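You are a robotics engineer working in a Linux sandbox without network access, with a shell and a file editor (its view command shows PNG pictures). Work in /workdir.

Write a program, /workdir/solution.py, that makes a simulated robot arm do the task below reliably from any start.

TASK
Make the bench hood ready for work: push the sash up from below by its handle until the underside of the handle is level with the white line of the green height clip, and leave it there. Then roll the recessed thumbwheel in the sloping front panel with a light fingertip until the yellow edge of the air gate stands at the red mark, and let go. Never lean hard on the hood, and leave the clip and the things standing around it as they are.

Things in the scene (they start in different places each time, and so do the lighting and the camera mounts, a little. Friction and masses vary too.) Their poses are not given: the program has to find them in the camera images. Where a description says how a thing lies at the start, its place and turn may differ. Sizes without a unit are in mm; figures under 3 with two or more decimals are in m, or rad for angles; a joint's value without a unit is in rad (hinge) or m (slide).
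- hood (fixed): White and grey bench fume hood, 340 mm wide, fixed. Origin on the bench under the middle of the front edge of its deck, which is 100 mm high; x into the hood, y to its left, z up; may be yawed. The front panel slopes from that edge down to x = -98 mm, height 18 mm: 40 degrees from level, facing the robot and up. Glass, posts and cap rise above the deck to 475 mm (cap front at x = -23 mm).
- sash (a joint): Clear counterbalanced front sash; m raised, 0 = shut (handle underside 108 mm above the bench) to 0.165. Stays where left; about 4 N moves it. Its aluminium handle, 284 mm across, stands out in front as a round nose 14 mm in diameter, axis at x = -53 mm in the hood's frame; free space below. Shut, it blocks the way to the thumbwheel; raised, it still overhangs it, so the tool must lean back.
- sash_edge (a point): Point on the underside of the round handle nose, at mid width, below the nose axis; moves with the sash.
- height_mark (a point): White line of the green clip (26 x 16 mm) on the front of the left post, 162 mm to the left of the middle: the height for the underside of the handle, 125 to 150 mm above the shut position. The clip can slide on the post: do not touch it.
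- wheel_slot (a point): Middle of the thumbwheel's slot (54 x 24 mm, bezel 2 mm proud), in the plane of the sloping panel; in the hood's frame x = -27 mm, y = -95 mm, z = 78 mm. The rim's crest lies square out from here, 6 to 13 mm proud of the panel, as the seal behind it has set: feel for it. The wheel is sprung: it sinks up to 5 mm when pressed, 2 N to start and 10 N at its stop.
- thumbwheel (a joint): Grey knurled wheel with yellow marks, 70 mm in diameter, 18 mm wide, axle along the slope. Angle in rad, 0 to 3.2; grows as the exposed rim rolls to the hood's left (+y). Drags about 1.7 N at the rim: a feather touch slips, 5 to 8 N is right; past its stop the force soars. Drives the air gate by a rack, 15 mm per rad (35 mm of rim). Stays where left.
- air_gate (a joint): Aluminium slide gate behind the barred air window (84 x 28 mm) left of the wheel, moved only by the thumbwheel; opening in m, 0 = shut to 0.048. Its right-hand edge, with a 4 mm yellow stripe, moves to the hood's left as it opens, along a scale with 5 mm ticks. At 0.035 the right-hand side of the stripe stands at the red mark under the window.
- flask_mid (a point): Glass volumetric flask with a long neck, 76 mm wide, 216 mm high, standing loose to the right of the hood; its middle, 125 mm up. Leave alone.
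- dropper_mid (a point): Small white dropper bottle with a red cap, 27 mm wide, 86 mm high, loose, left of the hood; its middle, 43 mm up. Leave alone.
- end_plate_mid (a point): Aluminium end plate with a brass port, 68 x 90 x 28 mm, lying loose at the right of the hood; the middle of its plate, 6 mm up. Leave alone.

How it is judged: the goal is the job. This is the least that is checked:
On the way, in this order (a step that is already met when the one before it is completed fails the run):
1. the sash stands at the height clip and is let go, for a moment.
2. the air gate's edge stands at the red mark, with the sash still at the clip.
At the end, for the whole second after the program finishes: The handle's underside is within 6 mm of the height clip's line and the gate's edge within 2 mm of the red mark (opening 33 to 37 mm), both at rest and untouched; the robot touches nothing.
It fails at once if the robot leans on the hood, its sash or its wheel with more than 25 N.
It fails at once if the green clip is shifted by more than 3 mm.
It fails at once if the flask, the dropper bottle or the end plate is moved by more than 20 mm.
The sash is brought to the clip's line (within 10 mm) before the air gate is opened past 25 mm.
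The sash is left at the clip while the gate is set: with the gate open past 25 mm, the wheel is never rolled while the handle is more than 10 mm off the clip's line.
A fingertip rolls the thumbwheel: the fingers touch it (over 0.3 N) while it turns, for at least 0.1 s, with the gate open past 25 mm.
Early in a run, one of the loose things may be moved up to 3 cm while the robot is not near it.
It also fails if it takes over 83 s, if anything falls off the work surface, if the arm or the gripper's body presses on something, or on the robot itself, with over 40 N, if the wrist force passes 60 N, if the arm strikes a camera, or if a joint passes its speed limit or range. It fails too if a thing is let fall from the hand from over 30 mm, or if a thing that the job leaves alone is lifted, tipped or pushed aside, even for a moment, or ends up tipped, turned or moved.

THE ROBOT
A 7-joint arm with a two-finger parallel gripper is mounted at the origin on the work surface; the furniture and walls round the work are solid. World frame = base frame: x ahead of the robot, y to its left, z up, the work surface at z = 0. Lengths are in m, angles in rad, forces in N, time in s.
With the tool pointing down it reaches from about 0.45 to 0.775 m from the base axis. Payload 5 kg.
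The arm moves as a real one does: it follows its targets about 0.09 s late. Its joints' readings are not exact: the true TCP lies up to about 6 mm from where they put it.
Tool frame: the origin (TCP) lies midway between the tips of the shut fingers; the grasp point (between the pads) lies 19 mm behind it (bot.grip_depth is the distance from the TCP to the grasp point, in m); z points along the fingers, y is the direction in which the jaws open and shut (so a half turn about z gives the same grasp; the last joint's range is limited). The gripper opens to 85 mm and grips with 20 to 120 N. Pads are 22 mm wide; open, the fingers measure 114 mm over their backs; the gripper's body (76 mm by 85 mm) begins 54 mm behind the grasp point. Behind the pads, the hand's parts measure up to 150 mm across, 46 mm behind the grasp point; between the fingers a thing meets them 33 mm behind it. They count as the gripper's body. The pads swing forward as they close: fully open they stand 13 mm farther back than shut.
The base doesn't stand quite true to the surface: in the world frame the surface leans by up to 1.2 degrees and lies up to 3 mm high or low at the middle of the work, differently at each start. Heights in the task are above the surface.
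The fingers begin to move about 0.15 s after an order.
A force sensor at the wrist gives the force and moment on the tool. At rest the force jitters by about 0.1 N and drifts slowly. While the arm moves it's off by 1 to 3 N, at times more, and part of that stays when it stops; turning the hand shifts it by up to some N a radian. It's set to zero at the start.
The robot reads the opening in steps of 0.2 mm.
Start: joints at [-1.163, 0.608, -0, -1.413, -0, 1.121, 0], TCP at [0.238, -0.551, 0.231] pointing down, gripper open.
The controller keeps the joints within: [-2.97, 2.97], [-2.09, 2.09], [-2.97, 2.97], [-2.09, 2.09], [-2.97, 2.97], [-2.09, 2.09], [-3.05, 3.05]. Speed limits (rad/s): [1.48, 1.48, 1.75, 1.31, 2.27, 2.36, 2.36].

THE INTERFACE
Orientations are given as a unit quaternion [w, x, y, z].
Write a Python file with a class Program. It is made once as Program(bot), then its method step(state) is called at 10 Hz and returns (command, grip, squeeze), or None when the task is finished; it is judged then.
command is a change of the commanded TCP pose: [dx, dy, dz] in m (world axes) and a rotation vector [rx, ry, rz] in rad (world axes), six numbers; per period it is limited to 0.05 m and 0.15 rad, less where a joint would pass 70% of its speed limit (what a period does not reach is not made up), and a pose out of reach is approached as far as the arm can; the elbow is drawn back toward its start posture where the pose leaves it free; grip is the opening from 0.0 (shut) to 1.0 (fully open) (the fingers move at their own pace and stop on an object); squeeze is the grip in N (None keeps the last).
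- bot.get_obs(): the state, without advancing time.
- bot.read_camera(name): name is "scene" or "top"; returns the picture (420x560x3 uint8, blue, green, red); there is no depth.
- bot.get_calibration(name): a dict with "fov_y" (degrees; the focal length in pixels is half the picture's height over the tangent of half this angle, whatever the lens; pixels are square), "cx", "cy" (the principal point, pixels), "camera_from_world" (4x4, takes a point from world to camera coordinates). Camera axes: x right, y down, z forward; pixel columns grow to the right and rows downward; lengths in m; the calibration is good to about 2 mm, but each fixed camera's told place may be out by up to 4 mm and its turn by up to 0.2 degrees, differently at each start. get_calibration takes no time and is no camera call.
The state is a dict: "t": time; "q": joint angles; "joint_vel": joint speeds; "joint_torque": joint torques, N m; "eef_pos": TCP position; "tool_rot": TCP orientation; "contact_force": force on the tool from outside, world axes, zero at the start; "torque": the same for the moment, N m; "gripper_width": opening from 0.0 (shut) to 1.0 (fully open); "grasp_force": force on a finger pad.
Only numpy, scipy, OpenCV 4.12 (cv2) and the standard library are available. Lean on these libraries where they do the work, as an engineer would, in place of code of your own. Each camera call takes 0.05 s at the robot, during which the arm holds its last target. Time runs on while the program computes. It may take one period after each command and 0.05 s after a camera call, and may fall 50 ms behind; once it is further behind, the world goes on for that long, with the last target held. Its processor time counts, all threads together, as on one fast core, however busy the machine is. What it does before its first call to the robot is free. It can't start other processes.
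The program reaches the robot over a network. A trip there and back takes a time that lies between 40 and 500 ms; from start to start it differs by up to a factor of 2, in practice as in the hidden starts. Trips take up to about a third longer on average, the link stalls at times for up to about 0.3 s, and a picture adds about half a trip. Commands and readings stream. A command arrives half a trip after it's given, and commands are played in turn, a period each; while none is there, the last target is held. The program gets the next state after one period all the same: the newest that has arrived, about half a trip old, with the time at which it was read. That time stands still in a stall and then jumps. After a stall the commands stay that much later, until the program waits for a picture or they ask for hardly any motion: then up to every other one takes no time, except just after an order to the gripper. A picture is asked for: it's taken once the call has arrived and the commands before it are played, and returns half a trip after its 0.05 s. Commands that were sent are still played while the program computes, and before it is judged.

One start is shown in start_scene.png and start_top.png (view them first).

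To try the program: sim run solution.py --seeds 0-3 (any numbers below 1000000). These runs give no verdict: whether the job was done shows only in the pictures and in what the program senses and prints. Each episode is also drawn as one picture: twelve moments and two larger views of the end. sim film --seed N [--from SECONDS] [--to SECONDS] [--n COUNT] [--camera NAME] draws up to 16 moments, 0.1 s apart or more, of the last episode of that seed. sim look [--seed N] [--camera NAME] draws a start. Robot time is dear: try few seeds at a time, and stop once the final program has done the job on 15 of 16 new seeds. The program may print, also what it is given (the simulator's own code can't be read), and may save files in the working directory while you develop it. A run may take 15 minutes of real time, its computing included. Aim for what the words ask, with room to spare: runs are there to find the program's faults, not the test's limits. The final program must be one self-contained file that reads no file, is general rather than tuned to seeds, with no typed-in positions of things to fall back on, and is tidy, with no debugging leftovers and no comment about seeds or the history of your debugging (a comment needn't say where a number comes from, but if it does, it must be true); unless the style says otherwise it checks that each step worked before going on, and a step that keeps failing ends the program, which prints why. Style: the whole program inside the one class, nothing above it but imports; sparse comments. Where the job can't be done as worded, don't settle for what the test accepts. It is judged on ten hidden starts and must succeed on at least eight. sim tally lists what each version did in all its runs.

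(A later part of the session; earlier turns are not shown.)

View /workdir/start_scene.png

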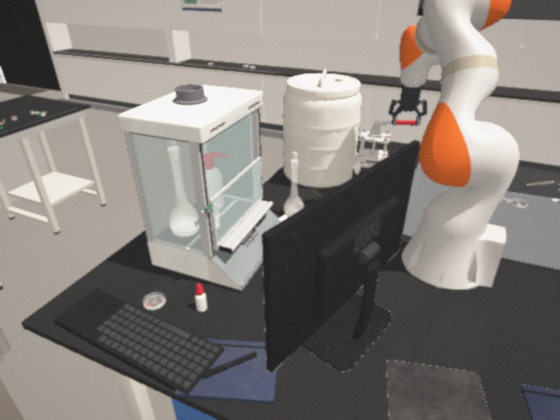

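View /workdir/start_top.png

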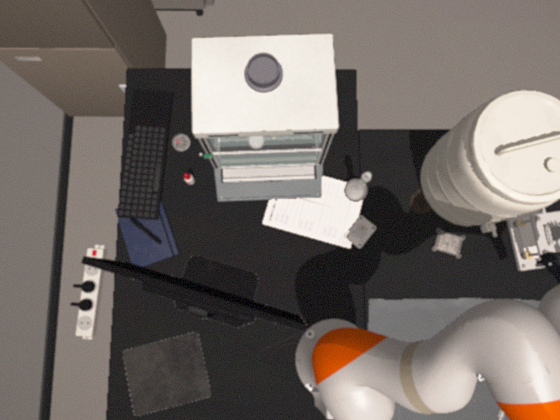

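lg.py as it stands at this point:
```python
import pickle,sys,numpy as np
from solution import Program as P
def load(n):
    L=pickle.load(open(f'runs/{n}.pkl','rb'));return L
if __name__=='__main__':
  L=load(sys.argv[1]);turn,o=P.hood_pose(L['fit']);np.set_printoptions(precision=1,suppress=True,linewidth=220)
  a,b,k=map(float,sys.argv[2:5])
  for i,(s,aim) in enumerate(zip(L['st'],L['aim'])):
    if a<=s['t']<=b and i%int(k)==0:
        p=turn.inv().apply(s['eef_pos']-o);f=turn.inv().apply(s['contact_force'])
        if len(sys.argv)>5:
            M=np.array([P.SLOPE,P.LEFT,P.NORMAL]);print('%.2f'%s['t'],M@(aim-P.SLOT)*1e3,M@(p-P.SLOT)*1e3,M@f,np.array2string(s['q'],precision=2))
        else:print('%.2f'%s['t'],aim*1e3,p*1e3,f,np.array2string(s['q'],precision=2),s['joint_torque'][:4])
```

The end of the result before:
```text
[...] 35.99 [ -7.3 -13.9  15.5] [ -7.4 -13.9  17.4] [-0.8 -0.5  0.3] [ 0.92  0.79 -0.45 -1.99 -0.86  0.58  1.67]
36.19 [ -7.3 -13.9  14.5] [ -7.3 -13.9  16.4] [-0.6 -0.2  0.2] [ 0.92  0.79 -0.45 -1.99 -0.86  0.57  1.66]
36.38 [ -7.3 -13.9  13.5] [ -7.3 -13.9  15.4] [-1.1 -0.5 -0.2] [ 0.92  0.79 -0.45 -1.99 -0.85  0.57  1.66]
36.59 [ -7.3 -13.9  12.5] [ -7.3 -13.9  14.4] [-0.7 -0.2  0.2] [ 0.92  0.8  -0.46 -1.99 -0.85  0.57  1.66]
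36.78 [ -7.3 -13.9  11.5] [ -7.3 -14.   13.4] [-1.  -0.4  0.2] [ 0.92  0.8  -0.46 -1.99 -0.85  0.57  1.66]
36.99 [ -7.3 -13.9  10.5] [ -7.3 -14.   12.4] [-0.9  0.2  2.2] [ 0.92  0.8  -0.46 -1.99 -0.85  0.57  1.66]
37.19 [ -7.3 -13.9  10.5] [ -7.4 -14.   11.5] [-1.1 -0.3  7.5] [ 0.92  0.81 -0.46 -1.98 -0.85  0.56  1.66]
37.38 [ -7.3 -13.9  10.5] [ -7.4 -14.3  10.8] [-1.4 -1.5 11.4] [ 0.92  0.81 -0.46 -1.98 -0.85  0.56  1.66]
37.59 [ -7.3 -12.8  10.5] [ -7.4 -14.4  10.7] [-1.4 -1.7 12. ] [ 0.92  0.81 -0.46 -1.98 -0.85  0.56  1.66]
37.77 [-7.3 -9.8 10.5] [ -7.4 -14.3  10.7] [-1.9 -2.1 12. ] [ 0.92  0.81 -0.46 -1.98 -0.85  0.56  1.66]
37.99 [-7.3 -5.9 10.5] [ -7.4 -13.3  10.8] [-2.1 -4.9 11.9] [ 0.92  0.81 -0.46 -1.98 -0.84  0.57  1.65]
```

```bash
cd /workdir; cat > kin.py <<'E'
import numpy as np
from scipy.spatial.transform import Rotation as Ro
Q0=np.array([-1.163,.608,0,-1.413,0,1.121,0])
AX=np.array([[0,0,1],[0,1,0],[0,0,1],[0,-1,0],[0,0,1],[0,1,0],[0,0,1.]]);LN=[0,.36,0,.42,0,.4,0]
def rot(a,t):
    K=np.array([[0,-a[2],a[1]],[a[2],0,-a[0]],[-a[1],a[0],0]]);return np.eye(3)+np.sin(t)*K+(1-np.cos(t))*K@K
def fk(q):
    R=np.eye(3);p=np.zeros(3);P=[];A=[];Rs=[]
    for i in range(7):
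        p=p+R[:,2]*LN[i];P.append(p);A.append(R@AX[i]);R=R@rot(AX[i],q[i]);Rs.append(R)
    t=p+R[:,2]*.2993;J=np.vstack([np.cross(A,t-np.array(P)).T,np.array(A).T])
    return t,R@np.diag([-1,-1,1]),J,P,Rs
E
cat > a1.py <<'E'
from lg import *;from kin import *
L=load(174636);S=L['st'];np.set_printoptions(precision=3,suppress=True,linewidth=200)
s=S[100];t,R,J,*_=fk(s['q']);print(t-s['eef_pos'],R.T@Ro.from_quat(s['tool_rot'],scalar_first=True).as_matrix())
rows=[];ys=[]
for i in range(12,len(S)-6,5):
    a,b=S[i],S[i+5];q=(a['q']+b['q'])/2;J=fk(q)[2];n=np.linalg.svd(J)[2][-1];n*=np.sign(n[0])
    v=n@(b['q']-a['q'])/(b['t']-a['t']);rows.append(n*(Q0-q));ys.append(v)
    if i%15==12:print('%.1f'%a['t'],n,'rate %.4f'%v,'all %.3f'%rows[-1].sum(),'no1 %.3f'%rows[-1][1:].sum())
print(np.linalg.lstsq(np.array(rows),np.array(ys),rcond=None)[:2])
def at(t):return min(S,key=lambda s:abs(s['t']-t))
for t0,t1 in[(18.1,16.2),(23,25.3),(27,29.9),(32,34.5),(36,37.5)]:
    a,b=at(t0),at(t1);R=Ro.from_quat(b['tool_rot'],scalar_first=True).inv();F=R.apply(b['contact_force']-a['contact_force']);T=R.apply(b['torque']-a['torque'])
    r=np.cross(F,T)/(F@F);print(F,T,[((r+F*(z-r[2])/F[2])*1e3).round(1) for z in(0,.1,.15,.173)],b['gripper_width'],b['grasp_force'])
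E
python3 a1.py; sim film --seed 0 --from 25 --to 25.3 --n 1 --camera top
```

```text
[-0.  0.  0.] [[ 1.  0. -0.]
 [-0.  1. -0.]
 [ 0.  0.  1.]]
2.1 [ 0.539 -0.    -0.762  0.     0.289 -0.    -0.214] rate -0.0001 all 0.000 no1 0.001
3.6 [ 0.69  -0.008 -0.722 -0.     0.033 -0.    -0.033] rate 0.1194 all -0.081 no1 0.182
5.1 [ 0.69  -0.014 -0.723 -0.     0.033 -0.001 -0.033] rate 0.2379 all -0.384 no1 0.334
6.6 [ 0.665 -0.035 -0.729 -0.     0.112 -0.062 -0.097] rate 0.0703 all -0.550 no1 0.414
8.1 [ 0.571 -0.045 -0.688  0.     0.268 -0.328 -0.139] rate 0.1001 all -0.364 no1 0.677
9.6 [ 0.553 -0.011 -0.66  -0.     0.31  -0.376 -0.145] rate 0.0358 all -0.391 no1 0.665
11.1 [ 0.534  0.035 -0.649 -0.     0.354 -0.37  -0.175] rate 0.1425 all -0.404 no1 0.642
12.6 [ 0.543  0.053 -0.666  0.     0.341 -0.32  -0.2  ] rate 0.0860 all -0.500 no1 0.592
14.1 [ 0.569  0.056 -0.696 -0.     0.295 -0.255 -0.193] rate 0.0325 all -0.692 no1 0.470
16.0 [ 0.577  0.06  -0.704 -0.     0.279 -0.233 -0.188] rate 0.0265 all -0.782 no1 0.412
17.8 [ 0.583  0.066 -0.702 -0.     0.27  -0.232 -0.192] rate 0.0071 all -0.844 no1 0.404
19.6 [ 0.51   0.09  -0.624  0.     0.417 -0.288 -0.291] rate 0.0123 all -0.389 no1 0.631
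21.8 [ 0.477  0.098 -0.591 -0.     0.471 -0.292 -0.327] rate 0.0056 all -0.242 no1 0.704
23.3 [ 0.459  0.11  -0.572  0.     0.496 -0.285 -0.35 ] rate 0.0536 all -0.197 no1 0.723
24.8 [ 0.445  0.117 -0.558 -0.     0.515 -0.28  -0.366] rate 0.0216 all -0.160 no1 0.739
26.3 [ 0.451  0.122 -0.562  0.     0.505 -0.277 -0.366] rate 0.0075 all -0.202 no1 0.718
27.8 [ 0.441  0.126 -0.552  0.     0.518 -0.275 -0.376] rate 0.0337 all -0.169 no1 0.732
29.3 [ 0.428  0.13  -0.538  0.     0.534 -0.271 -0.389] rate 0.0250 all -0.127 no1 0.750
30.8 [ 0.435  0.133 -0.544  0.     0.524 -0.269 -0.387] rate 0.0087 all -0.165 no1 0.732
32.3 [ 0.427  0.136 -0.535 -0.     0.534 -0.267 -0.395] rate 0.0096 all -0.139 no1 0.744
33.8 [ 0.412  0.14  -0.519  0.     0.552 -0.262 -0.41 ] rate 0.0093 all -0.089 no1 0.765
35.3 [ 0.417  0.141 -0.523 -0.     0.546 -0.26  -0.409] rate 0.0001 all -0.117 no1 0.751
36.8 [ 0.404  0.144 -0.51   0.     0.56  -0.256 -0.421] rate 0.0149 all -0.074 no1 0.768
(array([-0.042,  3.018,  0.577,  0.   , -0.272, -1.483,  0.142]), array([], dtype=float64))
[-7.158  3.739  1.572] [-0.765 -1.431  0.054] [array([ 917.4, -472.3,    0. ]), array([ 462.1, -234.6,  100. ]), array([ 234.5, -115.7,  150. ]), array([129.8, -61. , 173. ])] 0.0 3.3680130913853645
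[ -8.016  10.297 -25.036] [-2.073 -1.583  0.041] [array([-62.9,  83.1,   0. ]), array([-30.8,  41.9, 100. ]), array([-14.8,  21.4, 150. ]), array([ -7.5,  11.9, 173. ])] -0.0 13.90462338924408
[ -6.666  10.865 -21.334] [-2.332 -1.316  0.043] [array([-62. , 109.1,   0. ]), array([-30.7,  58.2, 100. ]), array([-15.1,  32.7, 150. ]), array([ -7.9,  21. , 173. ])] -0.0 12.276577055454254
[ -3.237   8.747 -11.575] [-1.81  -0.656  0.046] [array([-55.3, 156.9,   0. ]), array([-27.3,  81.3, 100. ]), array([-13.3,  43.5, 150. ]), array([ -6.9,  26.2, 173. ])] -0.0 7.223930060863495
[-2.519  6.856 -9.031] [-1.422 -0.502  0.031] [array([-54.8, 157.7,   0. ]), array([-26.9,  81.8, 100. ]), array([-13. ,  43.9, 150. ]), array([ -6.6,  26.4, 173. ])] -0.0 5.919979959726334
picture: /workdir/pics/part_0_0.png
```

```bash
cd /workdir; for r in "24 25.9" "28.7 30.5" "33.4 35.1" "36.7 40"; do python3 lg.py 174636 $r 1 n | cut -c1-75; echo; done
cat > a2.py <<'E'
from lg import *;import cv2
L=load(174636);print([(n,round(t,1)) for n,t,i in L['im']])
I=[i for n,t,i in L['im']]
f=cv2.imread('pics/part_0_0.png');print(f.shape)
cv2.imwrite('m1.png',np.hstack([cv2.resize(I[-2][140:260,200:380],None,fx=6,fy=6,interpolation=2),cv2.resize(I[-1][160:280,170:320],None,fx=6,fy=6,interpolation=2)]))
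E
python3 a2.py
```

View /workdir/m1.png

View /workdir/pics/part_0_0.png

```text
24.06 [-7.3  0.1 11.5] [-7.3  0.1 13.5] [-1.2 -0.5 -0.5] [ 0.85  0.78 -0.34
24.06 [-7.3  0.1 11. ] [-7.3  0.1 13.5] [-1.2 -0.5 -0.5] [ 0.85  0.78 -0.34
24.06 [-7.3  0.1 10.5] [-7.3  0.1 13.5] [-1.2 -0.5 -0.5] [ 0.85  0.78 -0.34
24.38 [-7.3  0.1 10. ] [-7.3  0.  12.5] [-0.8 -0.8  1.2] [ 0.85  0.79 -0.35
24.48 [-7.3  0.1  9.5] [-7.3 -0.  12.4] [-1.  -0.5  1.6] [ 0.85  0.79 -0.35
24.58 [-7.3  0.1  9.5] [-7.4  0.  12. ] [-0.9  0.   5.1] [ 0.85  0.79 -0.35
24.67 [-7.3  0.1  9.5] [-7.4 -0.  11.6] [-2.   0.8  8.9] [ 0.85  0.79 -0.35
24.78 [-7.3  0.1  9.5] [-7.4 -0.1 11.1] [-3.1  1.5 14.3] [ 0.86  0.79 -0.35
24.89 [-7.3  0.1  9.5] [-7.5 -0.1 10.6] [-3.8  2.4 19. ] [ 0.86  0.79 -0.35
24.97 [-7.3  0.1  9.5] [-7.5 -0.1 10.3] [-4.4  2.9 22.9] [ 0.86  0.79 -0.35
25.08 [-7.3  0.1  9.5] [-7.6 -0.1  9.9] [-5.5  3.7 27.3] [ 0.86  0.79 -0.36
25.19 [-7.3  0.1 10.4] [-7.6 -0.1  9.9] [-5.3  3.7 27.3] [ 0.86  0.79 -0.36
25.28 [-7.3  0.1 12.6] [-7.6 -0.2  9.9] [-5.1  3.2 27.7] [ 0.86  0.79 -0.36
25.39 [-7.3  0.1 15.4] [-7.6 -0.1  9.9] [-5.1  3.4 27.5] [ 0.86  0.79 -0.36
25.49 [-7.3  0.1 17.6] [-7.6 -0.1 10.2] [-4.   3.2 23.5] [ 0.86  0.79 -0.36
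25.58 [-7.3  0.1 18.5] [-7.5 -0.1 11.1] [-1.7  1.  11. ] [ 0.86  0.79 -0.36
25.69 [-7.3 -1.7 19.7] [-7.4  0.  13.3] [-0.9 -0.4  0.3] [ 0.86  0.79 -0.36
25.79 [-7.3 -5.2 22.2] [-7.3  0.1 15.9] [-0.9 -0.4  0. ] [ 0.86  0.78 -0.36
25.89 [-7.3 -6.9 23.5] [-7.3  0.1 17.7] [-1.  -0.2  0.1] [ 0.87  0.78 -0.36

28.79 [-7.3 -6.9 11.5] [-7.3 -7.  14.1] [-0.7 -0.  -0.1] [ 0.88  0.79 -0.4 
28.88 [-7.3 -6.9 11. ] [-7.3 -7.  13.8] [-0.8 -0.4  0.1] [ 0.88  0.79 -0.4 
28.99 [-7.3 -6.9 10.5] [-7.3 -7.  13.3] [-0.6 -0.4  1.3] [ 0.88  0.79 -0.4 
29.07 [-7.3 -6.9 10. ] [-7.3 -7.  12.9] [-0.8 -0.5  3.2] [ 0.88  0.79 -0.4 
29.19 [-7.3 -6.9 10. ] [-7.4 -7.  12.3] [-1.3 -0.1  7.5] [ 0.88  0.79 -0.4 
29.29 [-7.3 -6.9 10. ] [-7.4 -7.  11.9] [-2.   0.5 10.7] [ 0.88  0.79 -0.4 
29.39 [-7.3 -6.9 10. ] [-7.4 -7.1 11.4] [-3.1  1.3 14.4] [ 0.88  0.8  -0.4 
29.49 [-7.3 -6.9 10. ] [-7.5 -7.2 11. ] [-3.2  1.3 18.4] [ 0.88  0.8  -0.4 
29.58 [-7.3 -6.9 10. ] [-7.5 -7.3 10.6] [-4.3  1.  22.4] [ 0.88  0.8  -0.4 
29.68 [-7.3 -6.9 10. ] [-7.6 -7.4 10.4] [-4.5  0.6 23.9] [ 0.89  0.8  -0.4 
29.78 [-7.3 -6.9 10.9] [-7.6 -7.4 10.4] [-4.5  0.6 24.2] [ 0.89  0.8  -0.41
29.88 [-7.3 -6.9 13.1] [-7.6 -7.5 10.4] [-4.4  0.7 24.4] [ 0.89  0.8  -0.41
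29.98 [-7.3 -6.9 15.9] [-7.6 -7.5 10.4] [-4.3  0.8 24.4] [ 0.89  0.8  -0.41
30.08 [-7.3 -6.9 18.1] [-7.5 -7.4 10.8] [-3.2 -0.1 19.7] [ 0.89  0.8  -0.41
30.15 [-7.3 -6.9 19. ] [-7.5 -7.4 11.5] [-2.  -0.9 12.6] [ 0.89  0.8  -0.41
30.15 [-7.3 -8.7 20.1] [-7.5 -7.4 11.5] [-2.  -0.9 12.6] [ 0.89  0.8  -0.41
30.39 [ -7.3 -12.2  22.4] [-7.3 -6.9 15.7] [-0.9 -0.4 -0.4] [ 0.89  0.79 -0
30.48 [ -7.3 -13.9  23.5] [-7.3 -6.9 16. ] [-0.7 -0.3 -0.8] [ 0.89  0.78 -0

33.48 [ -7.3 -13.9  11.5] [ -7.3 -13.9  13.9] [-0.8  0.1  0.1] [ 0.91  0.79
33.58 [ -7.3 -13.9  11. ] [ -7.3 -13.9  13.5] [-0.8 -0.  -0.2] [ 0.91  0.8 
33.68 [ -7.3 -13.9  10.5] [ -7.3 -13.9  12.9] [-0.8 -0.3  0.2] [ 0.91  0.8 
33.78 [ -7.3 -13.9  10. ] [ -7.3 -14.   12.4] [-1.1 -0.   1.9] [ 0.91  0.8 
33.88 [ -7.3 -13.9  10. ] [ -7.3 -14.   12. ] [-1.  -0.2  4.8] [ 0.91  0.8 
33.99 [ -7.3 -13.9  10. ] [ -7.4 -14.1  11.5] [-1.2 -0.5  7.4] [ 0.91  0.8 
34.09 [ -7.3 -13.9  10. ] [ -7.4 -14.2  11.1] [-1.5 -0.7 10.1] [ 0.91  0.8 
34.18 [ -7.3 -13.9  10. ] [ -7.4 -14.3  10.7] [-2.2 -1.2 12.5] [ 0.91  0.8 
34.28 [ -7.3 -13.9  10. ] [ -7.4 -14.5  10.3] [-2.1 -1.9 14.5] [ 0.91  0.8 
34.39 [ -7.3 -13.9  10.9] [ -7.4 -14.5  10.3] [-2.1 -2.1 14.5] [ 0.91  0.8 
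34.48 [ -7.3 -13.9  13.1] [ -7.4 -14.5  10.3] [-2.  -2.  14.3] [ 0.91  0.8 
34.58 [ -7.3 -13.9  15.9] [ -7.4 -14.5  10.3] [-2.1 -2.3 14.2] [ 0.91  0.8 
34.68 [ -7.3 -13.9  18.1] [ -7.4 -14.5  10.5] [-1.5 -2.3 12.7] [ 0.91  0.8 
34.79 [ -7.3 -13.9  19. ] [ -7.4 -14.4  11.7] [-0.8 -2.   4.8] [ 0.91  0.8 
34.89 [ -7.3 -13.9  19. ] [ -7.4 -14.   13.8] [-0.9  0.3 -0.3] [ 0.91  0.8 
34.99 [ -7.3 -13.9  19. ] [ -7.3 -13.9  16.4] [-1.1 -0.2 -0.5] [ 0.91  0.79
35.09 [ -7.3 -13.9  19. ] [ -7.3 -13.9  18.2] [-0.6 -0.6 -0.5] [ 0.92  0.79

36.78 [ -7.3 -13.9  11.5] [ -7.3 -14.   13.4] [-1.  -0.4  0.2] [ 0.92  0.8 
36.88 [ -7.3 -13.9  11. ] [ -7.4 -13.9  12.9] [-0.8  0.1  0.5] [ 0.92  0.8 
36.99 [ -7.3 -13.9  10.5] [ -7.3 -14.   12.4] [-0.9  0.2  2.2] [ 0.92  0.8 
37.08 [ -7.3 -13.9  10.5] [ -7.3 -14.   12. ] [-1.1  0.1  4.4] [ 0.92  0.8 
37.19 [ -7.3 -13.9  10.5] [ -7.4 -14.   11.5] [-1.1 -0.3  7.5] [ 0.92  0.81
37.28 [ -7.3 -13.9  10.5] [ -7.4 -14.2  11.1] [-1.8 -0.9  9.8] [ 0.92  0.81
37.38 [ -7.3 -13.9  10.5] [ -7.4 -14.3  10.8] [-1.4 -1.5 11.4] [ 0.92  0.81
37.49 [ -7.3 -13.6  10.5] [ -7.4 -14.4  10.7] [-1.8 -1.9 11.8] [ 0.92  0.81
37.59 [ -7.3 -12.8  10.5] [ -7.4 -14.4  10.7] [-1.4 -1.7 12. ] [ 0.92  0.81
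37.69 [ -7.3 -11.5  10.5] [ -7.4 -14.4  10.7] [-1.6 -1.6 11.9] [ 0.92  0.81
37.77 [-7.3 -9.8 10.5] [ -7.4 -14.3  10.7] [-1.9 -2.1 12. ] [ 0.92  0.81 -0
37.88 [-7.3 -7.9 10.5] [ -7.4 -14.   10.8] [-2.1 -3.2 12.2] [ 0.92  0.81 -0
37.99 [-7.3 -5.9 10.5] [ -7.4 -13.3  10.8] [-2.1 -4.9 11.9] [ 0.92  0.81 -0
38.08 [-7.3 -5.9 10.5] [ -7.4 -12.1  10.9] [-2.5 -4.9 14.1] [ 0.92  0.81 -0

[('top', 0.0), ('scene', 0.0), ('scene', 14.3), ('scene', 16.4), ('scene', 18.2), ('top', 20.3), ('scene', 20.3)]
(450, 1200, 3)
```

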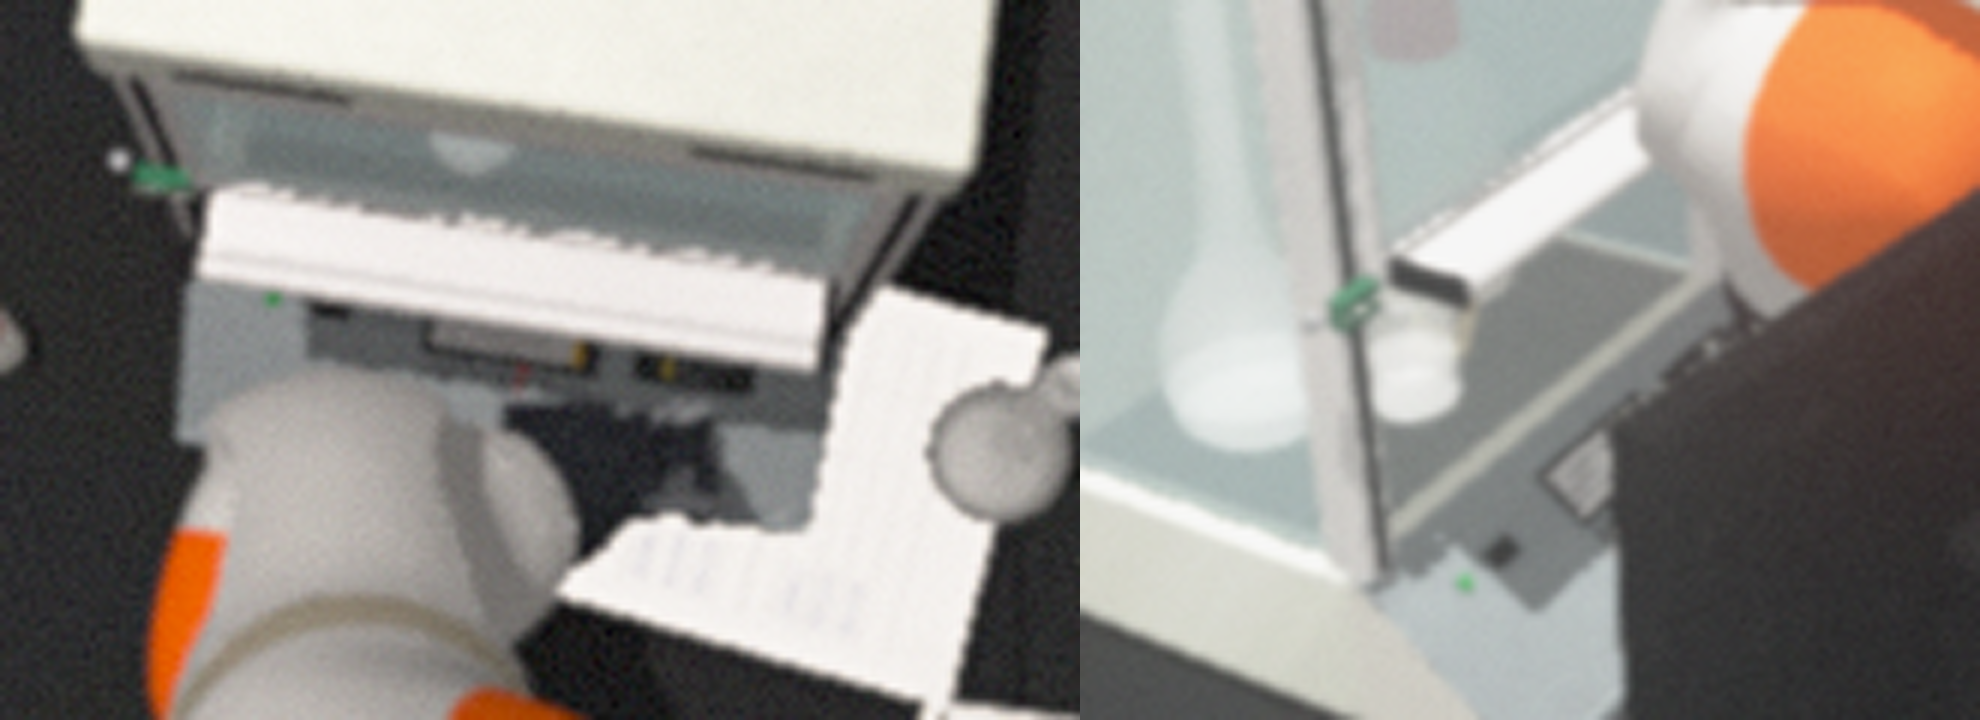

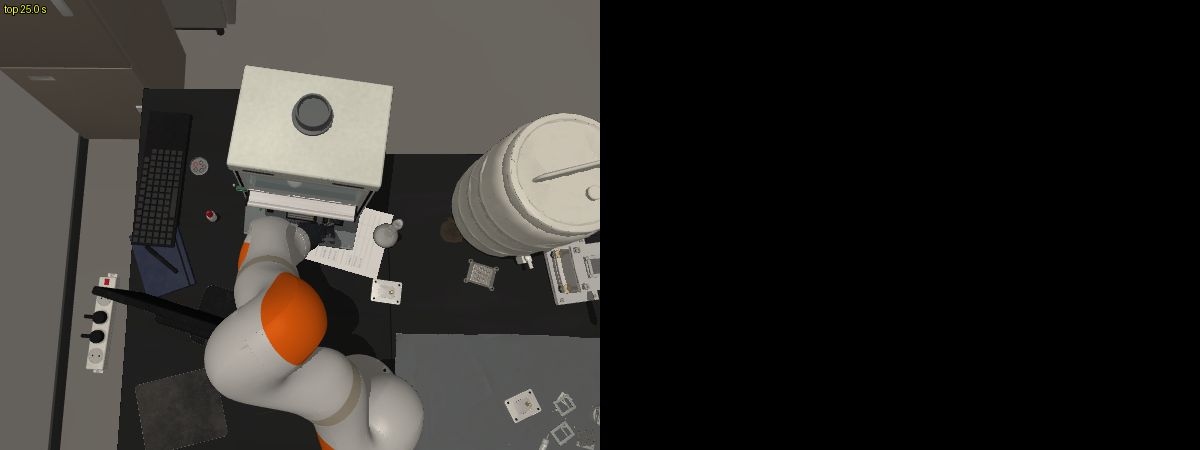

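```bash
cd /workdir; cat > a1.py <<'E'
from lg import *;from kin import *;import cv2
L=load(174636);S=L['st'];np.set_printoptions(precision=3,suppress=True,linewidth=200)
U=[S[0]]
for s in S:
    if s['t']>U[-1]['t']+.05:U.append(s)
for i in range(1,len(U)-2,2):
    a,b=U[i],U[i+2];q=(a['q']+b['q'])/2;J=fk(q)[2];n=np.linalg.svd(J)[2][-1];n*=np.sign(n[0]);dt=(b['t']-a['t'])*10
    dq=(b['q']-a['q'])/dt;v=n@dq;r=n*(Q0-q);x=J@dq
    if a['t']<30:print('%.1f'%a['t'],'v %.4f'%v,'dp %.4f dr %.4f dq %.4f'%(np.linalg.norm(x[:3]),np.linalg.norm(x[3:]),np.linalg.norm(dq-v*n)),'ratio %.4f'%(v/r[1:].sum()),r)
E
python3 a1.py
```

```text
1.0 v 0.0000 dp 0.0003 dr 0.0001 dq 0.0008 ratio -0.9122 [ 0. -0.  0.  0. -0. -0. -0.]
1.2 v -0.0000 dp 0.0039 dr 0.0001 dq 0.0100 ratio 0.2364 [-0. -0.  0. -0. -0. -0.  0.]
1.4 v 0.0000 dp 0.0095 dr 0.0000 dq 0.0246 ratio -0.6185 [-0. -0.  0. -0. -0. -0.  0.]
1.6 v -0.0000 dp 0.0141 dr 0.0000 dq 0.0341 ratio -2.0727 [-0. -0.  0. -0. -0. -0. -0.]
1.8 v 0.0000 dp 0.0181 dr 0.0000 dq 0.0408 ratio 0.9538 [ 0. -0.  0. -0. -0. -0.  0.]
2.0 v -0.0000 dp 0.0196 dr 0.0000 dq 0.0433 ratio -0.8028 [-0. -0.  0.  0. -0. -0.  0.]
2.2 v 0.0000 dp 0.0213 dr 0.0001 dq 0.0469 ratio 0.5267 [ 0. -0.  0. -0.  0.  0. -0.]
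2.4 v 0.0000 dp 0.0205 dr 0.0029 dq 0.0456 ratio 0.0091 [-0.001 -0.     0.001  0.     0.     0.     0.   ]
2.6 v 0.0003 dp 0.0199 dr 0.0168 dq 0.0438 ratio 0.0404 [-0.009 -0.001  0.008  0.     0.     0.     0.   ]
2.8 v 0.0013 dp 0.0212 dr 0.0319 dq 0.0454 ratio 0.0531 [-0.028 -0.002  0.024 -0.     0.001  0.     0.001]
3.0 v 0.0028 dp 0.0238 dr 0.0457 dq 0.0500 ratio 0.0578 [-0.06  -0.003  0.049  0.     0.001  0.     0.001]
3.2 v 0.0048 dp 0.0268 dr 0.0576 dq 0.0513 ratio 0.0610 [-0.102 -0.004  0.08  -0.     0.001  0.     0.001]
3.4 v 0.0072 dp 0.0290 dr 0.0669 dq 0.0512 ratio 0.0634 [-0.153 -0.004  0.116 -0.     0.     0.     0.   ]
3.6 v 0.0099 dp 0.0309 dr 0.0737 dq 0.0531 ratio 0.0650 [-0.213 -0.004  0.156  0.     0.     0.     0.   ]
3.8 v 0.0129 dp 0.0322 dr 0.0775 dq 0.0559 ratio 0.0662 [-0.28  -0.004  0.198  0.     0.     0.     0.   ]
4.0 v 0.0156 dp 0.0324 dr 0.0780 dq 0.0564 ratio 0.0669 [-0.347 -0.005  0.238  0.     0.     0.     0.   ]
4.2 v 0.0182 dp 0.0313 dr 0.0755 dq 0.0546 ratio 0.0676 [-0.417 -0.006  0.275  0.     0.     0.     0.   ]
4.4 v 0.0206 dp 0.0289 dr 0.0696 dq 0.0504 ratio 0.0681 [-0.489 -0.007  0.308 -0.     0.001  0.     0.001]
4.6 v 0.0224 dp 0.0252 dr 0.0608 dq 0.0440 ratio 0.0687 [-0.557 -0.008  0.333  0.     0.001  0.     0.001]
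4.8 v 0.0236 dp 0.0206 dr 0.0495 dq 0.0359 ratio 0.0691 [-0.619 -0.008  0.349  0.     0.001  0.     0.001]
5.0 v 0.0242 dp 0.0152 dr 0.0365 dq 0.0265 ratio 0.0696 [-0.671 -0.009  0.355 -0.     0.001  0.     0.001]
5.2 v 0.0241 dp 0.0091 dr 0.0218 dq 0.0158 ratio 0.0701 [-0.715 -0.008  0.35  -0.     0.001  0.     0.001]
5.4 v 0.0233 dp 0.0028 dr 0.0062 dq 0.0053 ratio 0.0707 [-0.749 -0.008  0.336  0.     0.001  0.     0.001]
5.6 v 0.0219 dp 0.0034 dr 0.0131 dq 0.0235 ratio 0.0709 [-0.777 -0.007  0.314  0.     0.001  0.     0.001]
5.8 v 0.0208 dp 0.0084 dr 0.0327 dq 0.0595 ratio 0.0713 [-0.808 -0.005  0.294  0.     0.001  0.     0.002]
6.0 v 0.0201 dp 0.0127 dr 0.0494 dq 0.0939 ratio 0.0718 [-0.844 -0.003  0.279 -0.     0.001  0.     0.002]
6.2 v 0.0194 dp 0.0160 dr 0.0626 dq 0.1287 ratio 0.0708 [-0.881 -0.002  0.272 -0.     0.002  0.     0.002]
6.4 v 0.0185 dp 0.0183 dr 0.0714 dq 0.1659 ratio 0.0649 [-0.917 -0.004  0.272  0.     0.006  0.     0.01 ]
6.6 v 0.0132 dp 0.0190 dr 0.0743 dq 0.1985 ratio 0.0393 [-0.949 -0.01   0.275 -0.     0.03  -0.002  0.043]
6.8 v 0.0004 dp 0.0182 dr 0.0707 dq 0.2055 ratio 0.0009 [-0.969 -0.017  0.273 -0.     0.079 -0.008  0.107]
7.0 v 0.0139 dp 0.0167 dr 0.0648 dq 0.1866 ratio 0.0258 [-0.988 -0.02   0.25  -0.     0.145 -0.017  0.181]
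7.2 v -0.0007 dp 0.0134 dr 0.0522 dq 0.1396 ratio -0.0011 [-1.006 -0.017  0.216  0.     0.204 -0.02   0.231]
7.4 v 0.0037 dp 0.0094 dr 0.0362 dq 0.0900 ratio 0.0056 [-1.013 -0.012  0.19  -0.     0.244 -0.017  0.252]
7.6 v 0.0227 dp 0.0046 dr 0.0178 dq 0.0420 ratio 0.0339 [-1.026 -0.008  0.162 -0.     0.266 -0.014  0.262]
7.8 v 0.0186 dp 0.0029 dr 0.0027 dq 0.0146 ratio 0.0281 [-1.042 -0.005  0.134 -0.     0.277 -0.016  0.271]
8.0 v 0.0053 dp 0.0101 dr 0.0001 dq 0.0394 ratio 0.0081 [-1.046 -0.003  0.116 -0.     0.292 -0.022  0.279]
8.2 v 0.0172 dp 0.0148 dr 0.0001 dq 0.0577 ratio 0.0256 [-1.044 -0.001  0.096 -0.     0.319 -0.033  0.29 ]
8.4 v 0.0052 dp 0.0140 dr 0.0002 dq 0.0542 ratio 0.0077 [-1.041  0.002  0.075 -0.     0.352 -0.047  0.296]
8.6 v 0.0202 dp 0.0080 dr 0.0001 dq 0.0309 ratio 0.0299 [-1.041  0.003  0.056 -0.     0.377 -0.06   0.3  ]
8.8 v 0.0170 dp 0.0012 dr 0.0001 dq 0.0050 ratio 0.0254 [-1.048  0.003  0.037 -0.     0.388 -0.068  0.31 ]
9.0 v 0.0010 dp 0.0000 dr 0.0001 dq 0.0001 ratio 0.0015 [-1.053  0.002  0.028 -0.     0.391 -0.071  0.317]
9.2 v 0.0000 dp 0.0001 dr 0.0004 dq 0.0007 ratio 0.0000 [-1.053  0.002  0.027 -0.     0.391 -0.071  0.317]
9.4 v 0.0059 dp 0.0003 dr 0.0011 dq 0.0024 ratio 0.0088 [-1.056  0.002  0.023  0.     0.392 -0.072  0.32 ]
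9.7 v 0.0009 dp 0.0000 dr 0.0000 dq 0.0000 ratio 0.0013 [-1.058  0.001  0.019 -0.     0.394 -0.073  0.324]
9.9 v 0.0021 dp 0.0009 dr 0.0001 dq 0.0028 ratio 0.0031 [-1.058  0.001  0.017  0.     0.395 -0.074  0.324]
10.1 v 0.0147 dp 0.0046 dr 0.0001 dq 0.0141 ratio 0.0223 [-1.054  0.001  0.007  0.     0.403 -0.079  0.328]
10.3 v 0.0090 dp 0.0062 dr 0.0000 dq 0.0191 ratio 0.0138 [-1.044 -0.001 -0.009  0.     0.418 -0.087  0.332]
10.5 v 0.0087 dp 0.0041 dr 0.0000 dq 0.0127 ratio 0.0134 [-1.033 -0.002 -0.02   0.     0.433 -0.094  0.335]
10.7 v 0.0107 dp 0.0006 dr 0.0001 dq 0.0020 ratio 0.0165 [-1.03  -0.003 -0.03   0.     0.44  -0.098  0.341]
10.9 v 0.0161 dp 0.0018 dr 0.0000 dq 0.0066 ratio 0.0249 [-1.034 -0.005 -0.041 -0.     0.441 -0.101  0.353]
11.1 v 0.0153 dp 0.0029 dr 0.0000 dq 0.0108 ratio 0.0238 [-1.041 -0.005 -0.053  0.     0.439 -0.102  0.367]
11.3 v 0.0145 dp 0.0033 dr 0.0000 dq 0.0123 ratio 0.0226 [-1.048 -0.006 -0.064 -0.     0.435 -0.102  0.379]
11.5 v 0.0077 dp 0.0028 dr 0.0001 dq 0.0105 ratio 0.0121 [-1.055 -0.006 -0.073 -0.     0.429 -0.101  0.388]
11.7 v 0.0110 dp 0.0016 dr 0.0001 dq 0.0059 ratio 0.0174 [-1.059 -0.006 -0.08   0.     0.426 -0.1    0.394]
11.9 v 0.0011 dp 0.0006 dr 0.0001 dq 0.0023 ratio 0.0017 [-1.062 -0.006 -0.084  0.     0.425 -0.1    0.398]
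12.1 v 0.0014 dp 0.0020 dr 0.0002 dq 0.0077 ratio 0.0022 [-1.064 -0.006 -0.085  0.     0.421 -0.099  0.398]
12.3 v 0.0116 dp 0.0041 dr 0.0000 dq 0.0153 ratio 0.0185 [-1.069 -0.005 -0.089 -0.     0.415 -0.097  0.401]
12.5 v 0.0118 dp 0.0056 dr 0.0001 dq 0.0211 ratio 0.0192 [-1.078 -0.005 -0.098 -0.     0.405 -0.093  0.404]
12.7 v 0.0110 dp 0.0067 dr 0.0001 dq 0.0252 ratio 0.0184 [-1.09  -0.003 -0.106 -0.     0.391 -0.088  0.404]
12.9 v 0.0048 dp 0.0073 dr 0.0001 dq 0.0274 ratio 0.0083 [-1.102 -0.002 -0.111 -0.     0.374 -0.08   0.397]
13.1 v 0.0055 dp 0.0072 dr 0.0001 dq 0.0272 ratio 0.0099 [-1.115  0.    -0.114 -0.     0.356 -0.072  0.386]
13.3 v 0.0040 dp 0.0066 dr 0.0001 dq 0.0248 ratio 0.0076 [-1.128  0.002 -0.117 -0.     0.338 -0.064  0.374]
13.5 v 0.0010 dp 0.0055 dr 0.0000 dq 0.0204 ratio 0.0020 [-1.139  0.003 -0.118 -0.     0.323 -0.058  0.361]
13.7 v 0.0076 dp 0.0039 dr 0.0000 dq 0.0145 ratio 0.0154 [-1.149  0.004 -0.121  0.     0.311 -0.053  0.352]
13.9 v 0.0077 dp 0.0020 dr 0.0000 dq 0.0072 ratio 0.0160 [-1.157  0.005 -0.128  0.     0.305 -0.051  0.349]
14.1 v 0.0072 dp 0.0003 dr 0.0000 dq 0.0011 ratio 0.0153 [-1.161  0.005 -0.135 -0.     0.303 -0.051  0.349]
14.3 v 0.0023 dp 0.0000 dr 0.0000 dq 0.0000 ratio 0.0050 [-1.164  0.006 -0.142 -0.     0.303 -0.051  0.352]
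14.8 v 0.0000 dp 0.0003 dr 0.0001 dq 0.0013 ratio 0.0000 [-1.165  0.006 -0.145 -0.     0.303 -0.051  0.353]
15.1 v 0.0045 dp 0.0014 dr 0.0001 dq 0.0052 ratio 0.0097 [-1.168  0.006 -0.147  0.     0.301 -0.051  0.352]
15.2 v 0.0051 dp 0.0023 dr 0.0000 dq 0.0084 ratio 0.0112 [-1.173  0.006 -0.151  0.     0.297 -0.049  0.35 ]
15.4 v 0.0028 dp 0.0028 dr 0.0000 dq 0.0100 ratio 0.0064 [-1.179  0.007 -0.154  0.     0.291 -0.047  0.344]
15.7 v 0.0013 dp 0.0027 dr 0.0000 dq 0.0097 ratio 0.0030 [-1.185  0.008 -0.156  0.     0.284 -0.044  0.338]
15.8 v 0.0042 dp 0.0021 dr 0.0000 dq 0.0076 ratio 0.0100 [-1.19   0.008 -0.158  0.     0.279 -0.042  0.332]
16.0 v 0.0010 dp 0.0011 dr 0.0000 dq 0.0041 ratio 0.0023 [-1.194  0.009 -0.161  0.     0.275 -0.041  0.329]
16.2 v 0.0032 dp 0.0001 dr 0.0000 dq 0.0002 ratio 0.0079 [-1.198  0.009 -0.166  0.     0.275 -0.041  0.33 ]
16.9 v 0.0011 dp 0.0003 dr 0.0005 dq 0.0015 ratio 0.0027 [-1.2    0.009 -0.172 -0.     0.275 -0.041  0.332]
17.1 v 0.0040 dp 0.0038 dr 0.0001 dq 0.0134 ratio 0.0099 [-1.204  0.009 -0.174  0.     0.277 -0.042  0.337]
17.3 v 0.0019 dp 0.0038 dr 0.0001 dq 0.0133 ratio 0.0047 [-1.21   0.009 -0.175 -0.     0.279 -0.044  0.344]
17.5 v 0.0038 dp 0.0034 dr 0.0001 dq 0.0110 ratio 0.0092 [-1.22   0.009 -0.176 -0.     0.277 -0.044  0.348]
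17.7 v 0.0036 dp 0.0060 dr 0.0002 dq 0.0193 ratio 0.0090 [-1.239  0.01  -0.177  0.     0.269 -0.042  0.348]
17.9 v 0.0010 dp 0.0010 dr 0.0001 dq 0.0032 ratio 0.0025 [-1.254  0.01  -0.177 -0.     0.263 -0.041  0.347]
18.1 v 0.0000 dp 0.0000 dr 0.0000 dq 0.0000 ratio 0.0000 [-1.256  0.01  -0.177  0.     0.262 -0.04   0.347]
18.6 v -0.0000 dp 0.0005 dr 0.0007 dq 0.0015 ratio -0.0000 [-1.255  0.01  -0.177  0.     0.262 -0.041  0.347]
18.8 v 0.0008 dp 0.0054 dr 0.0068 dq 0.0155 ratio 0.0018 [-1.245  0.01  -0.178  0.     0.268 -0.044  0.355]
19.0 v 0.0019 dp 0.0118 dr 0.0149 dq 0.0343 ratio 0.0042 [-1.216  0.008 -0.179 -0.     0.287 -0.054  0.378]
19.2 v 0.0043 dp 0.0160 dr 0.0202 dq 0.0466 ratio 0.0087 [-1.161  0.005 -0.18   0.     0.322 -0.072  0.418]
19.4 v 0.0029 dp 0.0163 dr 0.0207 dq 0.0481 ratio 0.0052 [-1.096  0.    -0.178  0.     0.363 -0.093  0.466]
19.6 v 0.0018 dp 0.0124 dr 0.0157 dq 0.0369 ratio 0.0029 [-1.036 -0.004 -0.174  0.     0.4   -0.11   0.505]
19.8 v 0.0001 dp 0.0068 dr 0.0086 dq 0.0201 ratio 0.0001 [-0.995 -0.008 -0.17  -0.     0.424 -0.121  0.531]
20.0 v 0.0034 dp 0.0010 dr 0.0013 dq 0.0031 ratio 0.0051 [-0.979 -0.01  -0.169  0.     0.434 -0.126  0.541]
20.2 v 0.0001 dp 0.0000 dr 0.0000 dq 0.0000 ratio 0.0001 [-0.976 -0.01  -0.17  -0.     0.435 -0.126  0.544]
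21.1 v 0.0000 dp 0.0005 dr 0.0001 dq 0.0016 ratio 0.0000 [-0.976 -0.01  -0.17   0.     0.435 -0.126  0.545]
21.3 v 0.0052 dp 0.0040 dr 0.0001 dq 0.0137 ratio 0.0076 [-0.967 -0.011 -0.17  -0.     0.44  -0.127  0.551]
21.5 v 0.0073 dp 0.0024 dr 0.0000 dq 0.0083 ratio 0.0104 [-0.954 -0.013 -0.171  0.     0.447 -0.128  0.561]
21.7 v 0.0026 dp 0.0001 dr 0.0000 dq 0.0003 ratio 0.0037 [-0.948 -0.014 -0.173 -0.     0.45  -0.129  0.567]
21.9 v 0.0000 dp 0.0001 dr 0.0001 dq 0.0003 ratio 0.0000 [-0.947 -0.014 -0.173  0.     0.45  -0.129  0.569]
22.1 v 0.0011 dp 0.0005 dr 0.0001 dq 0.0015 ratio 0.0016 [-0.946 -0.014 -0.174 -0.     0.451 -0.129  0.57 ]
22.3 v 0.0038 dp 0.0005 dr 0.0000 dq 0.0017 ratio 0.0053 [-0.943 -0.014 -0.175 -0.     0.452 -0.13   0.573]
22.5 v 0.0058 dp 0.0005 dr 0.0000 dq 0.0017 ratio 0.0082 [-0.939 -0.015 -0.178 -0.     0.454 -0.13   0.578]
22.7 v 0.0018 dp 0.0005 dr 0.0000 dq 0.0017 ratio 0.0025 [-0.936 -0.016 -0.18  -0.     0.456 -0.131  0.582]
22.9 v 0.0069 dp 0.0005 dr 0.0000 dq 0.0017 ratio 0.0096 [-0.932 -0.016 -0.182 -0.     0.458 -0.132  0.587]
23.1 v 0.0060 dp 0.0005 dr 0.0000 dq 0.0017 ratio 0.0084 [-0.928 -0.017 -0.185  0.     0.459 -0.132  0.593]
23.3 v 0.0046 dp 0.0005 dr 0.0000 dq 0.0017 ratio 0.0064 [-0.924 -0.018 -0.188 -0.     0.461 -0.133  0.599]
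23.5 v 0.0067 dp 0.0005 dr 0.0000 dq 0.0017 ratio 0.0093 [-0.919 -0.018 -0.19  -0.     0.462 -0.133  0.604]
23.7 v 0.0028 dp 0.0005 dr 0.0000 dq 0.0017 ratio 0.0039 [-0.915 -0.019 -0.192  0.     0.464 -0.134  0.609]
23.9 v 0.0038 dp 0.0005 dr 0.0000 dq 0.0016 ratio 0.0053 [-0.912 -0.02  -0.194 -0.     0.465 -0.134  0.612]
24.1 v 0.0015 dp 0.0003 dr 0.0001 dq 0.0009 ratio 0.0021 [-0.908 -0.02  -0.195  0.     0.466 -0.135  0.616]
24.5 v 0.0029 dp 0.0004 dr 0.0001 dq 0.0014 ratio 0.0040 [-0.904 -0.021 -0.196 -0.     0.467 -0.135  0.62 ]
24.7 v 0.0030 dp 0.0004 dr 0.0002 dq 0.0015 ratio 0.0041 [-0.901 -0.021 -0.197  0.     0.468 -0.136  0.623]
24.9 v 0.0012 dp 0.0004 dr 0.0002 dq 0.0012 ratio 0.0016 [-0.898 -0.022 -0.198 -0.     0.469 -0.136  0.626]
25.1 v 0.0022 dp 0.0000 dr 0.0000 dq 0.0001 ratio 0.0030 [-0.896 -0.022 -0.199 -0.     0.47  -0.136  0.627]
25.3 v 0.0001 dp 0.0001 dr 0.0001 dq 0.0004 ratio 0.0001 [-0.896 -0.022 -0.199  0.     0.469 -0.136  0.628]
25.5 v 0.0002 dp 0.0016 dr 0.0005 dq 0.0054 ratio 0.0002 [-0.9   -0.021 -0.2   -0.     0.467 -0.135  0.627]
25.7 v 0.0010 dp 0.0022 dr 0.0001 dq 0.0072 ratio 0.0014 [-0.908 -0.02  -0.201  0.     0.463 -0.134  0.623]
25.9 v 0.0029 dp 0.0019 dr 0.0000 dq 0.0070 ratio 0.0040 [-0.915 -0.019 -0.204 -0.     0.459 -0.134  0.622]
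26.1 v 0.0028 dp 0.0026 dr 0.0001 dq 0.0093 ratio 0.0039 [-0.919 -0.019 -0.208  0.     0.459 -0.135  0.623]
26.3 v 0.0018 dp 0.0001 dr 0.0001 dq 0.0005 ratio 0.0025 [-0.92  -0.019 -0.211  0.     0.459 -0.136  0.624]
26.5 v 0.0000 dp 0.0000 dr 0.0000 dq 0.0000 ratio 0.0001 [-0.92  -0.019 -0.211  0.     0.459 -0.136  0.625]
26.7 v 0.0000 dp 0.0003 dr 0.0000 dq 0.0010 ratio 0.0000 [-0.919 -0.019 -0.211  0.     0.459 -0.136  0.625]
26.9 v 0.0013 dp 0.0004 dr 0.0000 dq 0.0012 ratio 0.0018 [-0.916 -0.019 -0.211 -0.     0.46  -0.136  0.628]
27.3 v 0.0000 dp 0.0004 dr 0.0000 dq 0.0015 ratio 0.0000 [-0.913 -0.02  -0.212  0.     0.462 -0.137  0.63 ]
27.5 v 0.0004 dp 0.0005 dr 0.0000 dq 0.0017 ratio 0.0005 [-0.91  -0.02  -0.211 -0.     0.463 -0.137  0.631]
27.7 v 0.0025 dp 0.0005 dr 0.0000 dq 0.0017 ratio 0.0035 [-0.907 -0.02  -0.212 -0.     0.464 -0.138  0.634]
27.9 v 0.0047 dp 0.0005 dr 0.0000 dq 0.0017 ratio 0.0064 [-0.903 -0.021 -0.213 -0.     0.466 -0.138  0.638]
28.1 v 0.0029 dp 0.0005 dr 0.0000 dq 0.0017 ratio 0.0040 [-0.898 -0.022 -0.214 -0.     0.467 -0.138  0.642]
28.3 v 0.0023 dp 0.0005 dr 0.0000 dq 0.0017 ratio 0.0031 [-0.892 -0.022 -0.215 -0.     0.469 -0.139  0.647]
28.7 v 0.0006 dp 0.0004 dr 0.0000 dq 0.0014 ratio 0.0008 [-0.887 -0.023 -0.216 -0.     0.47  -0.139  0.651]
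28.9 v 0.0000 dp 0.0005 dr 0.0001 dq 0.0016 ratio 0.0000 [-0.885 -0.023 -0.216 -0.     0.471 -0.14   0.652]
29.1 v 0.0012 dp 0.0005 dr 0.0002 dq 0.0015 ratio 0.0016 [-0.883 -0.024 -0.215 -0.     0.472 -0.14   0.653]
29.3 v 0.0011 dp 0.0004 dr 0.0003 dq 0.0015 ratio 0.0015 [-0.88  -0.024 -0.216 -0.     0.473 -0.14   0.655]
29.5 v 0.0038 dp 0.0003 dr 0.0004 dq 0.0011 ratio 0.0051 [-0.876 -0.025 -0.216  0.     0.474 -0.14   0.658]
29.7 v 0.0016 dp 0.0000 dr 0.0001 dq 0.0001 ratio 0.0021 [-0.874 -0.025 -0.217  0.     0.474 -0.14   0.66 ]
29.9 v 0.0000 dp 0.0002 dr 0.0001 dq 0.0006 ratio 0.0001 [-0.874 -0.025 -0.217  0.     0.474 -0.14   0.661]
```

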